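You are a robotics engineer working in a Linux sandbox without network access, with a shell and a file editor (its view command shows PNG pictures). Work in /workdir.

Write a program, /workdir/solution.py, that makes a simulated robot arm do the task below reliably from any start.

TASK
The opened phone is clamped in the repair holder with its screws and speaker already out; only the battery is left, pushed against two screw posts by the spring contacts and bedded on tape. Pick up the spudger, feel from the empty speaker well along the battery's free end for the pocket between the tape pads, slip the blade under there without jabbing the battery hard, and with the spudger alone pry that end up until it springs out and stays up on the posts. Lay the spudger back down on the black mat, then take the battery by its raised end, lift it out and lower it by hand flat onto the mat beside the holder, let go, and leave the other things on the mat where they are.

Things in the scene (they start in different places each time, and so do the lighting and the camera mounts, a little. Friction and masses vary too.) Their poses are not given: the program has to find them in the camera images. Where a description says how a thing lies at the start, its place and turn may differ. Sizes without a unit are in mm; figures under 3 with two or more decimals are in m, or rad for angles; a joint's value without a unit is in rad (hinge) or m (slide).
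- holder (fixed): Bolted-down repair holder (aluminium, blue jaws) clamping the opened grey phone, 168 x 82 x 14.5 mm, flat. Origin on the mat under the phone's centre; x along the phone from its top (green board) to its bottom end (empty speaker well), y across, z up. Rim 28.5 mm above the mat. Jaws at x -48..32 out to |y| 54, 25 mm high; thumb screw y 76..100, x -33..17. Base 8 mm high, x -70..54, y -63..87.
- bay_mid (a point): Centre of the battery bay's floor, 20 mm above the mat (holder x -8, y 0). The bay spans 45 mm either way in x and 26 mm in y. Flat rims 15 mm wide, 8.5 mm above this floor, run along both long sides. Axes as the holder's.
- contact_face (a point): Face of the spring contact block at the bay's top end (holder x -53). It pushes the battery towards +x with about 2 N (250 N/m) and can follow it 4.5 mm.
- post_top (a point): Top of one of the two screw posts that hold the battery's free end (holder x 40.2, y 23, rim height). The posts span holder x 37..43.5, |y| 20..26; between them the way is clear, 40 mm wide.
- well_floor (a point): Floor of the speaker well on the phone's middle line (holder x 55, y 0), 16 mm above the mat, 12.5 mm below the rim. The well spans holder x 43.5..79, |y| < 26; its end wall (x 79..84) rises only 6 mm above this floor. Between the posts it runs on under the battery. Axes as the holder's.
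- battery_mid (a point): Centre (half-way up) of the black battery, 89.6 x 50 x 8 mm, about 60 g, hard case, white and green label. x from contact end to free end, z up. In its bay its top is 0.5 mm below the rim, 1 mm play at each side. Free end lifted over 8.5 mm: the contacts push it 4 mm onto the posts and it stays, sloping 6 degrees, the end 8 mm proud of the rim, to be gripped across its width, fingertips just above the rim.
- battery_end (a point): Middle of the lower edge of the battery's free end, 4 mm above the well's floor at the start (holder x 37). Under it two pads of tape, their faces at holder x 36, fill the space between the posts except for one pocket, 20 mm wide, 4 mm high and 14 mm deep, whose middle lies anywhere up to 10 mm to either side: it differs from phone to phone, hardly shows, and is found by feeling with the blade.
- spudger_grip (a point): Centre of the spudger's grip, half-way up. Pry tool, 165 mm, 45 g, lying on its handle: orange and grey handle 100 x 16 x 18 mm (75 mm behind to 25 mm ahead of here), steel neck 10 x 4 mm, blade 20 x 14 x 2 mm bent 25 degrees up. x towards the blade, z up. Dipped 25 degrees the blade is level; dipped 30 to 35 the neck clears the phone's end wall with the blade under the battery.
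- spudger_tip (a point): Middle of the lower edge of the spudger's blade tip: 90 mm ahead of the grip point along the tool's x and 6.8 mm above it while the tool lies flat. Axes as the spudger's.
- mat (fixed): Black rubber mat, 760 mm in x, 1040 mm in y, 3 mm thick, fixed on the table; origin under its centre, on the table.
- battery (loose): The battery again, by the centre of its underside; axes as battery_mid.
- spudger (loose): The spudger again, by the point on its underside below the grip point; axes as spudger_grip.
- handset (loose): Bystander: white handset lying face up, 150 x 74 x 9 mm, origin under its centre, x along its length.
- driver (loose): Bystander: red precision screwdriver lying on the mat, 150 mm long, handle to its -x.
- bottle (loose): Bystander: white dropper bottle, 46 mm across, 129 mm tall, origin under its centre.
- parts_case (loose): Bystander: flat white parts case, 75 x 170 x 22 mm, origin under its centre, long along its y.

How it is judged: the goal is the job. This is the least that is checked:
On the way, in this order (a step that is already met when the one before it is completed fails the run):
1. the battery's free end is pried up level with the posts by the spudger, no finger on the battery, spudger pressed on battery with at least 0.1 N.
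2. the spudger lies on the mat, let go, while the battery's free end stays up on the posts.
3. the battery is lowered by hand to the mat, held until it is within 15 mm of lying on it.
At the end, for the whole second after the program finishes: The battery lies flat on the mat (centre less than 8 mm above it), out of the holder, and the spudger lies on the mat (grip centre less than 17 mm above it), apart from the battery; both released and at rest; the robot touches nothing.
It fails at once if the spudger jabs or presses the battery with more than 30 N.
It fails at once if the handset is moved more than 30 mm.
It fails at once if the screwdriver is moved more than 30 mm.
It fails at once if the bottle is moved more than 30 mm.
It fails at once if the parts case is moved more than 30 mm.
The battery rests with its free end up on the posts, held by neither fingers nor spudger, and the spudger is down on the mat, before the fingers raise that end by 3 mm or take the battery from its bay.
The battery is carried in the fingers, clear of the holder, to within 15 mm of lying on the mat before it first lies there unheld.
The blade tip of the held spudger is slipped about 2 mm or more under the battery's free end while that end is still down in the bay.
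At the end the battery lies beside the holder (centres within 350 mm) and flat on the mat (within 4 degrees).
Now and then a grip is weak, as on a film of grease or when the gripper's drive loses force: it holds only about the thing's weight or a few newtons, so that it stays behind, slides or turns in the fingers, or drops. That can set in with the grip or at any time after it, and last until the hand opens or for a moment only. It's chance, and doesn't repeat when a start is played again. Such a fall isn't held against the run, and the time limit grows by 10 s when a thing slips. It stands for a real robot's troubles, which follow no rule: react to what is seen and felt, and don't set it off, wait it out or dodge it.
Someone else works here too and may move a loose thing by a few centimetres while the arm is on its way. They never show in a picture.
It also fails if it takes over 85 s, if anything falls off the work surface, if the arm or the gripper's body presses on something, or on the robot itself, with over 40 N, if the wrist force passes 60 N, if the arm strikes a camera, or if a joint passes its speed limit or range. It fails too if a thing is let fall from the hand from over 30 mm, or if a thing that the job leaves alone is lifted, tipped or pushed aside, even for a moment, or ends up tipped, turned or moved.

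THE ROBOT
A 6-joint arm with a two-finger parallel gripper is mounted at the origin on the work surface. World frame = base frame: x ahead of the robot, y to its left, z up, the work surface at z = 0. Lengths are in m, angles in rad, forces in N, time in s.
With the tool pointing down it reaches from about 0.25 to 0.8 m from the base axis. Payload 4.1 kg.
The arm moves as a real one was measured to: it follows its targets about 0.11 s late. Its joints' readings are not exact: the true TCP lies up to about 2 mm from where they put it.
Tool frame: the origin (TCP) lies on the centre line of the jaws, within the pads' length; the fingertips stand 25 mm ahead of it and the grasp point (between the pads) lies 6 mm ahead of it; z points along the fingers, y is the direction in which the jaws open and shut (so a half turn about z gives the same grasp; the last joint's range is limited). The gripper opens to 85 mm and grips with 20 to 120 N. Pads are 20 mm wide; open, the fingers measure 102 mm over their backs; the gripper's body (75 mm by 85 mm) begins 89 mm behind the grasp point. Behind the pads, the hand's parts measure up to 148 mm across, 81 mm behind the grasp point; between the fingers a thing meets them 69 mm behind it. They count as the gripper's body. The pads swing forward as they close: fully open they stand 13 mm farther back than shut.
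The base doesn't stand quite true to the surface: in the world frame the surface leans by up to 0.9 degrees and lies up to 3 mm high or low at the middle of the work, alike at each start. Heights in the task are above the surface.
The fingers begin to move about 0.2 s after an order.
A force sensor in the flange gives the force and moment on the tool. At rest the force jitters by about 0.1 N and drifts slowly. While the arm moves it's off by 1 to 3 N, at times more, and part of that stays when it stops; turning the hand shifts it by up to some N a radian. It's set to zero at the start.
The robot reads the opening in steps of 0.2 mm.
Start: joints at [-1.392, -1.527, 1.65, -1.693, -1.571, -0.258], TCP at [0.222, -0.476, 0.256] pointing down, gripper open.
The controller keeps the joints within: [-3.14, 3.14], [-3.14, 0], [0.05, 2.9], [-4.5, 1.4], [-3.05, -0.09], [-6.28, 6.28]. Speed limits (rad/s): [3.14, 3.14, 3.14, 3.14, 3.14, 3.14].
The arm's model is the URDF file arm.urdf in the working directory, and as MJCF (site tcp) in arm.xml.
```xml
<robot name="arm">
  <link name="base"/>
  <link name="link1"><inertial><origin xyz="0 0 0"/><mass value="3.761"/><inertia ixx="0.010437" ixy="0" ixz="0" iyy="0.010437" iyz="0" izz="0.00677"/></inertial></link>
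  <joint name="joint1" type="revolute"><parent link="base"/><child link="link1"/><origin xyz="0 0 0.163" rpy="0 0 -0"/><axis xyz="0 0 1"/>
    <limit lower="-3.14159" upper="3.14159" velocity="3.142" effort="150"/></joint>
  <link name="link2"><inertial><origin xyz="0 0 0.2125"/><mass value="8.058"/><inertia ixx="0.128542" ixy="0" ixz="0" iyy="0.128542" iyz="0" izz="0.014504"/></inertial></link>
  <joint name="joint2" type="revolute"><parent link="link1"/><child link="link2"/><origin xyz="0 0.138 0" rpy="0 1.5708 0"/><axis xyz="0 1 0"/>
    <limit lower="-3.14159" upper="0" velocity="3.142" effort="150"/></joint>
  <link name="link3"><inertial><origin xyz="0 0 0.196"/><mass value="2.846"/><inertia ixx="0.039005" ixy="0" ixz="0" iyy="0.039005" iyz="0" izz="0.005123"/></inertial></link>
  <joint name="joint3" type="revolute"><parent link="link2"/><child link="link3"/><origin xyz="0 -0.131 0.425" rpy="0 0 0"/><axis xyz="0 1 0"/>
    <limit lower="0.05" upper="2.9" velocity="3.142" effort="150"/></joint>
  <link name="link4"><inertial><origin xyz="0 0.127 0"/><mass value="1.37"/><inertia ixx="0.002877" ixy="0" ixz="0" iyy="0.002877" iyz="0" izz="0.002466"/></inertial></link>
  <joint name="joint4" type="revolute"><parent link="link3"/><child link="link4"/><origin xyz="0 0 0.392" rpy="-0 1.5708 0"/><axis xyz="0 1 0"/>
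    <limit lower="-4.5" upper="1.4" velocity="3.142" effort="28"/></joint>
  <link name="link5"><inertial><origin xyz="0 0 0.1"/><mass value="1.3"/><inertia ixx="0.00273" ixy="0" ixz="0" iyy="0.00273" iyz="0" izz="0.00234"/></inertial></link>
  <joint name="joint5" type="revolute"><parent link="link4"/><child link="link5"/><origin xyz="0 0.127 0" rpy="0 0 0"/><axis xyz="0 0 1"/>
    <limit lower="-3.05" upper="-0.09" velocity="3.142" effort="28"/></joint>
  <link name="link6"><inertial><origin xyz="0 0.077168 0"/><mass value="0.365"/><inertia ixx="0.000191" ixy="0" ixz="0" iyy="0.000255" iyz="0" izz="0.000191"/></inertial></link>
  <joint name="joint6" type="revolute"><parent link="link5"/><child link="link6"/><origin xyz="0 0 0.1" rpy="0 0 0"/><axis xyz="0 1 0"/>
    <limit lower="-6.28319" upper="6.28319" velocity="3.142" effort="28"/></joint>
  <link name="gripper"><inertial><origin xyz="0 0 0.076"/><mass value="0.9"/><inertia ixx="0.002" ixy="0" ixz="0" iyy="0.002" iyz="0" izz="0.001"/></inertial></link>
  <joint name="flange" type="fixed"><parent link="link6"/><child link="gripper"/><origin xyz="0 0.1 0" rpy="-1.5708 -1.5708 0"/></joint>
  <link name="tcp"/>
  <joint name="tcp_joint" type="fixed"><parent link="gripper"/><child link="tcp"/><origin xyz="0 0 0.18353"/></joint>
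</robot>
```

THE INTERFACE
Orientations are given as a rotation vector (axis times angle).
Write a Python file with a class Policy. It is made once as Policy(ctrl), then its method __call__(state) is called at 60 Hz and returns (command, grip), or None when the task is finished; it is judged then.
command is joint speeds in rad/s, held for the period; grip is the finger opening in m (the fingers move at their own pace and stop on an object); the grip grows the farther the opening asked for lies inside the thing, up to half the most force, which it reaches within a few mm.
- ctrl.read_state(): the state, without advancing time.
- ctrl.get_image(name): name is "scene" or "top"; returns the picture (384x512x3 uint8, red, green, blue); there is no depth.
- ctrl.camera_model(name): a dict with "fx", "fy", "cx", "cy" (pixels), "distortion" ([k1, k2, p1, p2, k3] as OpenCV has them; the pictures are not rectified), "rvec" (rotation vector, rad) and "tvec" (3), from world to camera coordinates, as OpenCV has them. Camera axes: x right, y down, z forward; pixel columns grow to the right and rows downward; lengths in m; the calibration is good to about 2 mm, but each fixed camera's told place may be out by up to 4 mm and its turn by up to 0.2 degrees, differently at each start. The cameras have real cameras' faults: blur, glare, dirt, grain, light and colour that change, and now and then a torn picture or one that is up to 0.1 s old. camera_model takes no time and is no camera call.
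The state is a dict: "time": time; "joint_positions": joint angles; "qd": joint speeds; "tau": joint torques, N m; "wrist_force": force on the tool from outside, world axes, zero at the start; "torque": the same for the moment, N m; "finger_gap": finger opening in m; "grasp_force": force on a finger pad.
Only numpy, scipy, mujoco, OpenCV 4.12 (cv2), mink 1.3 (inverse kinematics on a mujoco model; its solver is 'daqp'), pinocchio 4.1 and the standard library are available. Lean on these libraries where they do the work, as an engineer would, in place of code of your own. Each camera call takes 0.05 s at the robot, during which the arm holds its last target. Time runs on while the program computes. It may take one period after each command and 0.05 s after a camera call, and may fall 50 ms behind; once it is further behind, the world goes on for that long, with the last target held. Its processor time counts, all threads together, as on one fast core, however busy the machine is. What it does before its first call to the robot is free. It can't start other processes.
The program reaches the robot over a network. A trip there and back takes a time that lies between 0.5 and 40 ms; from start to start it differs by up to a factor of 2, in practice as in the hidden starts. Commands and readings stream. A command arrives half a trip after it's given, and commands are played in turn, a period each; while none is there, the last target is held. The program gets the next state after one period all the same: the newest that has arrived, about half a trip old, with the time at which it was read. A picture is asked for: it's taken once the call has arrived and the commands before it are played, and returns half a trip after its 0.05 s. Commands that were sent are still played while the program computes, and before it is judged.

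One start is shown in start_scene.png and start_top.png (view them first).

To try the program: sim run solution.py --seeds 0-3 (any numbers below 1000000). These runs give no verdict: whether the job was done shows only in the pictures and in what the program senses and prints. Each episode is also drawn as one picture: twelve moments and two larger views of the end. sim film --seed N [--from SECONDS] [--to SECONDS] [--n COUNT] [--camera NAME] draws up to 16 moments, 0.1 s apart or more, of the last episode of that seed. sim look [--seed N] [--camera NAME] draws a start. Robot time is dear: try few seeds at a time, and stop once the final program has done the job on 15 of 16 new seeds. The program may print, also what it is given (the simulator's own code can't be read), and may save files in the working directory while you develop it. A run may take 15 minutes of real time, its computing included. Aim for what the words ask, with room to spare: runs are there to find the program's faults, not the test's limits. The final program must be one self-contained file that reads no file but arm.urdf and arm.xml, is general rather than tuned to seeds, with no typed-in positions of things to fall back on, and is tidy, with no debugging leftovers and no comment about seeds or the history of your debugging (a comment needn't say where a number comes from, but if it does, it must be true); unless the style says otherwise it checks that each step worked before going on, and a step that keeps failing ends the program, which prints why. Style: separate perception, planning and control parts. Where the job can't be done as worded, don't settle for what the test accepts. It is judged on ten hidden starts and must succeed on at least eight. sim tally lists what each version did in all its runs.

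View /workdir/start_scene.png

View /workdir/start_top.png

```bash
cd /workdir; ls -la; cat arm.xml; sim --help; nproc; python -V
```

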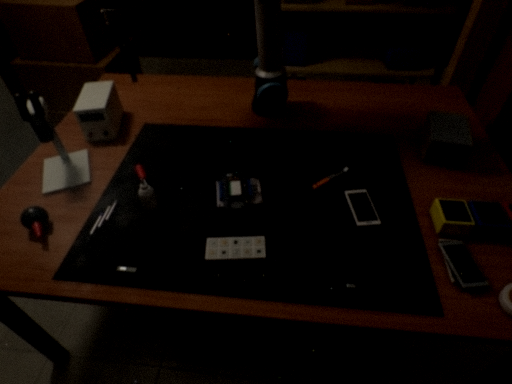

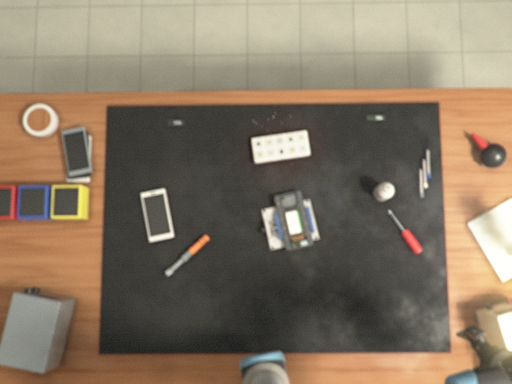

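```text
total 432
drwxr-xr-x  3 agent agent   4096 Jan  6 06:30 .
drwxr-xr-x 23 root  root    4096 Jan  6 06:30 ..
-rw-r--r--  1 agent agent   2854 Jan  1  1970 arm.urdf
-rw-r--r--  1 agent agent   1909 Jan  1  1970 arm.xml
drwxr-xr-x  2 agent agent   4096 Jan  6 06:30 pics
-rw-r--r--  1 agent agent 155521 Jan  1  1970 start_scene.png
-rw-r--r--  1 agent agent 264664 Jan  1  1970 start_top.png
<mujoco model="arm">
  <compiler angle="radian" eulerseq="XYZ"/>
  <worldbody>
    <body name="link1" pos="0 0 0.163" euler="0 0 -0">
      <joint name="joint1" axis="0 0 1" range="-3.14159 3.14159" armature="2.92"/>
      <inertial pos="0 0 0" mass="3.761" fullinertia="0.010437 0.010437 0.00677 0 0 0"/>
      <body name="link2" pos="0 0.138 0" euler="0 1.5708 0">
        <joint name="joint2" axis="0 1 0" range="-3.14159 0" armature="2.92"/>
        <inertial pos="0 0 0.2125" mass="8.058" fullinertia="0.128542 0.128542 0.014504 0 0 0"/>
        <body name="link3" pos="0 -0.131 0.425" euler="0 0 0">
          <joint name="joint3" axis="0 1 0" range="0.05 2.9" armature="2.59"/>
          <inertial pos="0 0 0.196" mass="2.846" fullinertia="0.039005 0.039005 0.005123 0 0 0"/>
          <body name="link4" pos="0 0 0.392" euler="-0 1.5708 0">
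            <joint name="joint4" axis="0 1 0" range="-4.5 1.4" armature="0.303"/>
            <inertial pos="0 0.127 0" mass="1.37" fullinertia="0.002877 0.002877 0.002466 0 0 0"/>
            <body name="link5" pos="0 0.127 0" euler="0 0 0">
              <joint name="joint5" axis="0 0 1" range="-3.05 -0.09" armature="0.298"/>
              <inertial pos="0 0 0.1" mass="1.3" fullinertia="0.00273 0.00273 0.00234 0 0 0"/>
              <body name="link6" pos="0 0 0.1" euler="0 0 0">
                <joint name="joint6" axis="0 1 0" range="-6.28319 6.28319" armature="0.292"/>
                <inertial pos="0 0.077168 0" mass="0.365" fullinertia="0.000191 0.000255 0.000191 0 0 0"/>
                <body name="gripper" pos="0 0.1 0" euler="-1.5708 -1.5708 0">
                  <inertial pos="0 0 0.076" mass="0.9" diaginertia="0.002 0.002 0.001"/>
                  <site name="tcp" pos="0 0 0.18353"/>
                </body>
              </body>
            </body>
          </body>
        </body>
      </body>
    </body>
  </worldbody>
</mujoco>usage: sim [-h] {run,look,film,tally} ...

positional arguments:
  {run,look,film,tally}

options:
  -h, --help            show this help message and exit
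4
Python 3.13.15
```

```bash
cd /workdir; for c in run look film tally; do sim $c --help; done; ls pics; sim tally; python -c "
import cv2
a=cv2.imread('start_top.png');b=cv2.imread('start_scene.png')
a=cv2.resize(a[170:290,150:330],None,fx=7,fy=7,interpolation=cv2.INTER_CUBIC)
b=cv2.resize(b[150:230,200:380],None,fx=7,fy=7,interpolation=cv2.INTER_CUBIC)
b=(255*(b/255.)**.5).astype('uint8')
import numpy as np
cv2.imwrite('/tmp/z.png',np.vstack([a,b]))"
```

View /tmp/z.png

```text
usage: sim run [-h] [--seeds SEEDS] [--film] program

positional arguments:
  program

options:
  -h, --help     show this help message and exit
  --seeds SEEDS
  --film
usage: sim look [-h] [--seed SEED] [--camera CAMERA]

options:
  -h, --help       show this help message and exit
  --seed SEED
  --camera CAMERA
usage: sim film [-h] [--seed SEED] [--from START] [--to STOP] [--n N]
                [--camera CAMERA]

options:
  -h, --help       show this help message and exit
  --seed SEED
  --from START
  --to STOP
  --n N
  --camera CAMERA
usage: sim tally [-h] [program]

positional arguments:
  program

options:
  -h, --help  show this help message and exit
no runs yet
```

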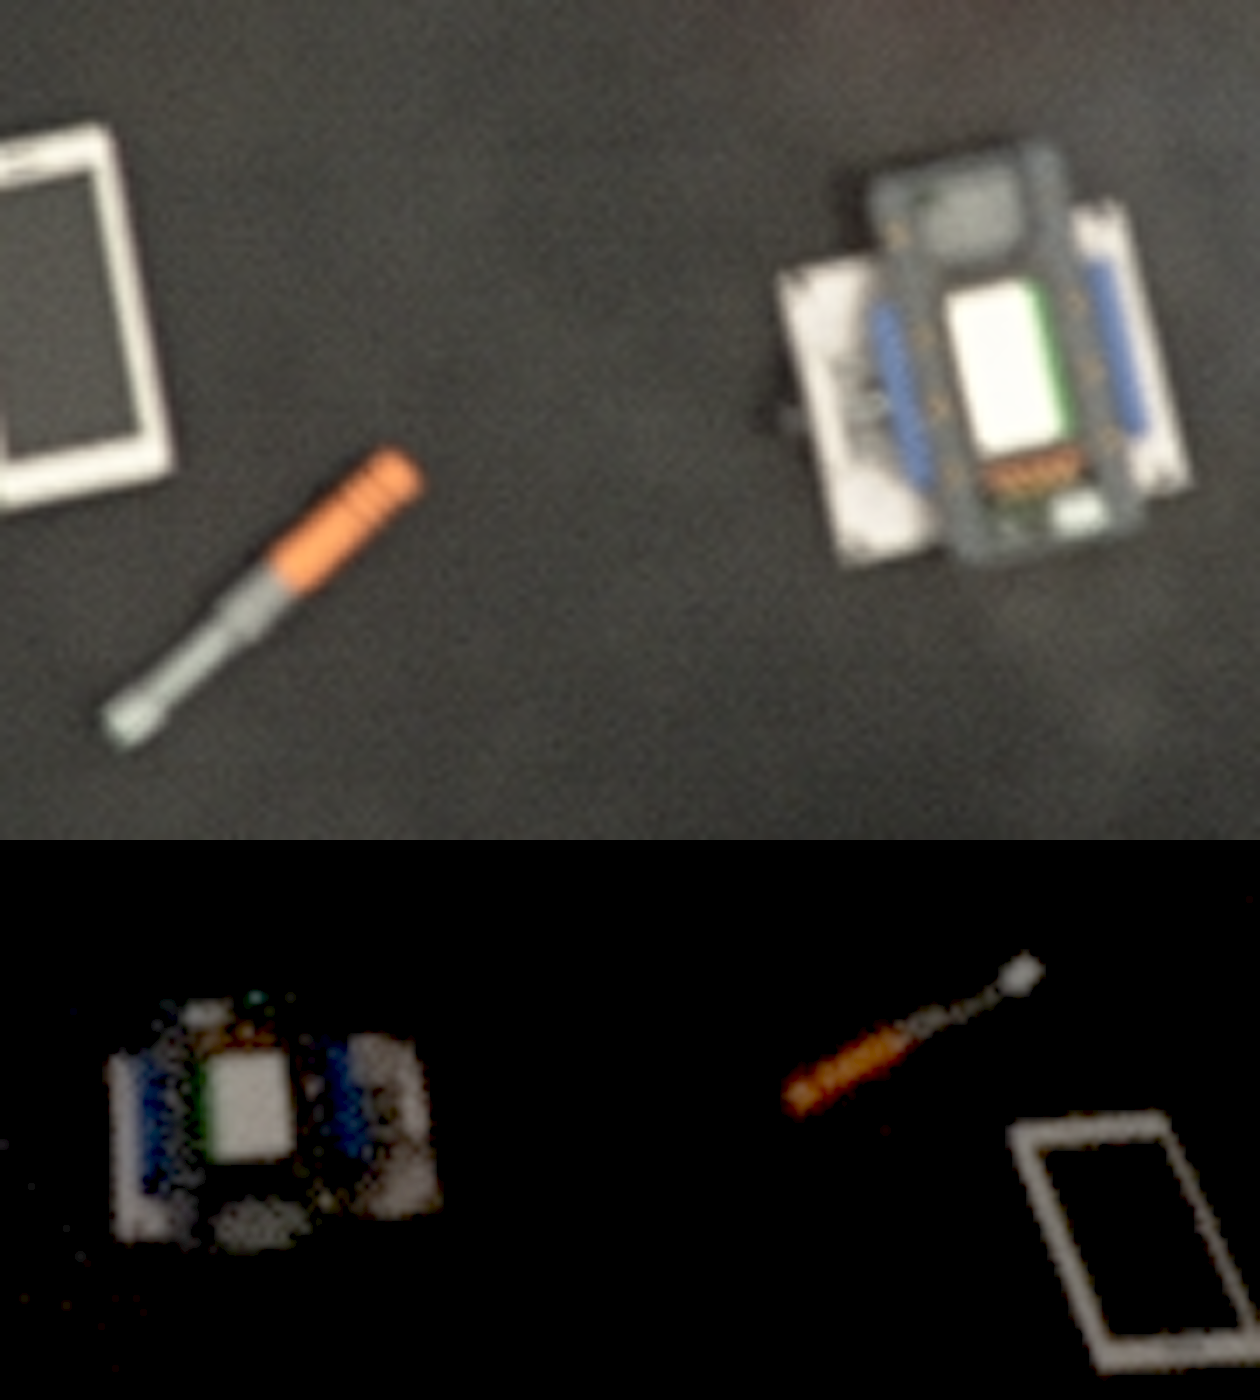

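```bash
cd /workdir; for s in 0 1 2 3 4 5 6 7 8 9 10 11; do sim look --seed $s --camera top; done; sim look --seed 1; sim look --seed 1 --camera foo; ls pics
```

```text
picture: /workdir/pics/look_1.png
picture: /workdir/pics/look_2.png
picture: /workdir/pics/look_3.png
picture: /workdir/pics/look_4.png
picture: /workdir/pics/look_5.png
picture: /workdir/pics/look_6.png
picture: /workdir/pics/look_7.png
picture: /workdir/pics/look_8.png
picture: /workdir/pics/look_9.png
picture: /workdir/pics/look_10.png
picture: /workdir/pics/look_11.png
picture: /workdir/pics/look_12.png
picture: /workdir/pics/look_13.png
look_1.png
look_10.png
look_11.png
look_12.png
look_13.png
look_2.png
look_3.png
look_4.png
look_5.png
look_6.png
look_7.png
look_8.png
look_9.png
refused: cameras: scene, top
```

```bash
cd /workdir; python -c "
import cv2,numpy as np
im=[cv2.imread(f'pics/look_{i}.png') for i in range(1,14)]
print([i.shape for i in im])
cv2.imwrite('/tmp/z.png',np.vstack([np.hstack(im[r*3:r*3+3]) for r in range(4)]))"
```

View /tmp/z.png

View /workdir/pics/look_13.png

```text
[(384, 512, 3), (384, 512, 3), (384, 512, 3), (384, 512, 3), (384, 512, 3), (384, 512, 3), (384, 512, 3), (384, 512, 3), (384, 512, 3), (384, 512, 3), (384, 512, 3), (384, 512, 3), (384, 512, 3)]
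```

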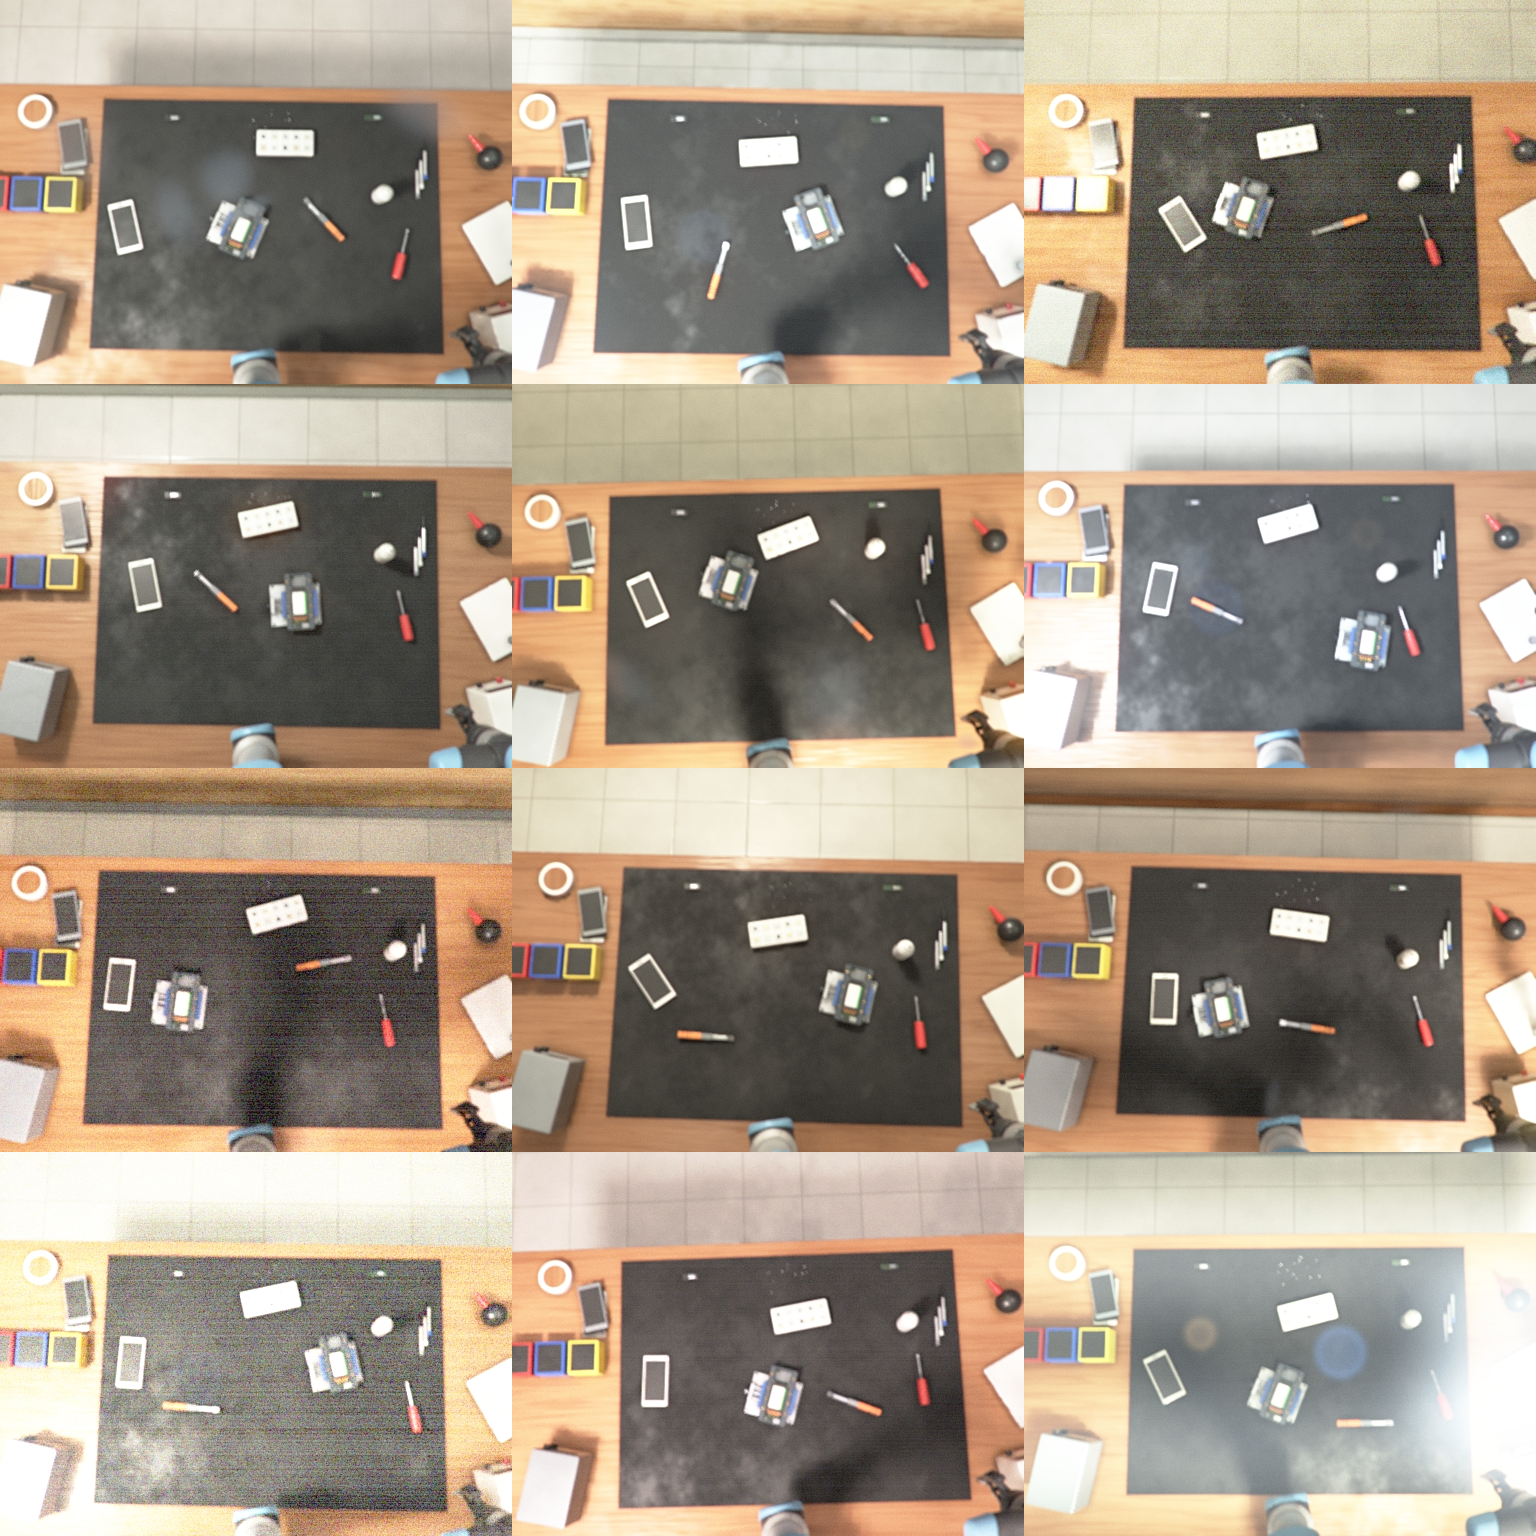

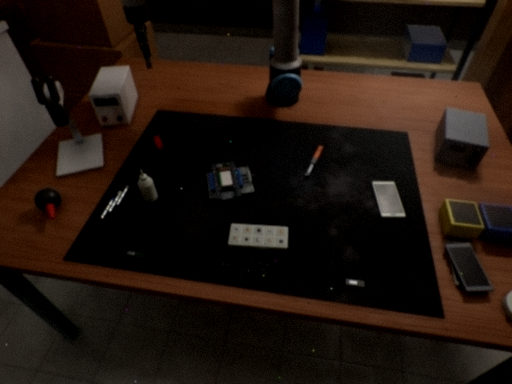

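```bash
cd /workdir; mkdir -p dev/data; cat > dev/cap.py <<'E'
import numpy as np, pickle, os, time
class Policy:
    def __init__(s, ctrl): s.c=ctrl
    def __call__(s, st):
        d={n:dict(model=s.c.camera_model(n), ims=[s.c.get_image(n) for _ in range(5)]) for n in ('top','scene')}
        k=0
        while True:
            try: f=open(f'dev/data/cap{k}.pkl','xb'); break
            except FileExistsError: k+=1
        pickle.dump(d,f); print(k, st['time'], s.c.read_state()['time'])
        if k==0: print(st, d['top']['model'], d['scene']['model'])
        return None
E
time sim run dev/cap.py --seeds 0-11; ls dev/data
```

```text
seed 0: ran (1.81 s)
  peaks (forces smoothed over 0.04 s; joint_speed as a share of its limit): {'wrist_N': 0.02, 'joint_speed': 0.0}
  printed:
    3 0.0 0.5083
seed 1: ran (1.81 s)
  peaks (forces smoothed over 0.04 s; joint_speed as a share of its limit): {'wrist_N': 0.02, 'joint_speed': 0.0}
  printed:
    2 0.0 0.5083
seed 2: ran (1.81 s)
  peaks (forces smoothed over 0.04 s; joint_speed as a share of its limit): {'wrist_N': 0.02, 'joint_speed': 0.0}
  printed:
    1 0.0 0.5083
seed 3: ran (1.81 s)
  peaks (forces smoothed over 0.04 s; joint_speed as a share of its limit): {'wrist_N': 0.02, 'joint_speed': 0.0}
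  printed:
    0 0.0 0.5083
    {'time': 0.0, 'joint_positions': array([-1.392096, -1.527096,  1.649592, -1.6932  , -1.570776, -0.258096]), 'qd': array([-0.00129762,  0.00178393, -0.00012801,  0.00148765, -0.00105676,
           -0.00169578]), 'tau': array([-6.81603330e-02, -2.50988154e+01, -2.29533959e+01, -2.50619437e+00,
            1.02939473e-03, -5.18520006e-03]), 'wrist_force': array([0., 0., 0.]), 'torque': array([-0.00576334,  0.0009027 ,  0.00439354]), 'grasp_force': 0.0, 'finger_gap': 0.08541} {'fx': 484.05333333333334, 'fy': 484.05333333333334, 'cx': 268.94, 'cy': 202.91333333333333, 'distortion': array([-0.0024,  0.    ,  0.    ,  0.    ,  0.    ]), 'rvec': array([ 2.19048676, -2.15844513,  0.09316694]), 'tvec': array([-0.01588096,  0.58473401,  1.43158094])} {'fx': 343.84000000000003, 'fy': 343.68000000000006, 'cx': 256.3, 'cy': 191.82, 'distortion': array([-0.028 ,  0.0185,  0.    ,  0.    ,  0.    ]), 'rvec': array([ 1.61694254,  1.95519585, -0.80142136]), 'tvec': array([ 0.12824792, -0.37883397,  1.54320901])}
seed 4: ran (1.81 s)
  peaks (forces smoothed over 0.04 s; joint_speed as a share of its limit): {'wrist_N': 0.02, 'joint_speed': 0.0}
  printed:
    6 0.0 0.5083
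seed 5: ran (1.81 s)
  peaks (forces smoothed over 0.04 s; joint_speed as a share of its limit): {'wrist_N': 0.02, 'joint_speed': 0.0}
  printed:
    4 0.0 0.5083
seed 6: ran (1.81 s)
  peaks (forces smoothed over 0.04 s; joint_speed as a share of its limit): {'wrist_N': 0.02, 'joint_speed': 0.0}
  printed:
    5 0.0 0.5083
seed 7: ran (1.81 s)
  peaks (forces smoothed over 0.04 s; joint_speed as a share of its limit): {'wrist_N': 0.02, 'joint_speed': 0.0}
  printed:
    7 0.0 0.5083
seed 8: ran (1.81 s)
  peaks (forces smoothed over 0.04 s; joint_speed as a share of its limit): {'wrist_N': 0.02, 'joint_speed': 0.0}
  printed:
    9 0.0 0.5083
seed 9: ran (1.81 s)
  peaks (forces smoothed over 0.04 s; joint_speed as a share of its limit): {'wrist_N': 0.02, 'joint_speed': 0.0}
  printed:
    8 0.0 0.5083
seed 10: ran (1.81 s)
  peaks (forces smoothed over 0.04 s; joint_speed as a share of its limit): {'wrist_N': 0.02, 'joint_speed': 0.0}
  printed:
    10 0.0 0.5083
seed 11: ran (1.81 s)
  peaks (forces smoothed over 0.04 s; joint_speed as a share of its limit): {'wrist_N': 0.02, 'joint_speed': 0.0}
  printed:
    11 0.0 0.5083
12 run
cap0.pkl
cap1.pkl
cap10.pkl
cap11.pkl
cap2.pkl
cap3.pkl
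cap4.pkl
cap5.pkl
cap6.pkl
cap7.pkl
cap8.pkl
cap9.pkl

real	0m12.637s
user	0m0.023s
sys	0m0.008s
```

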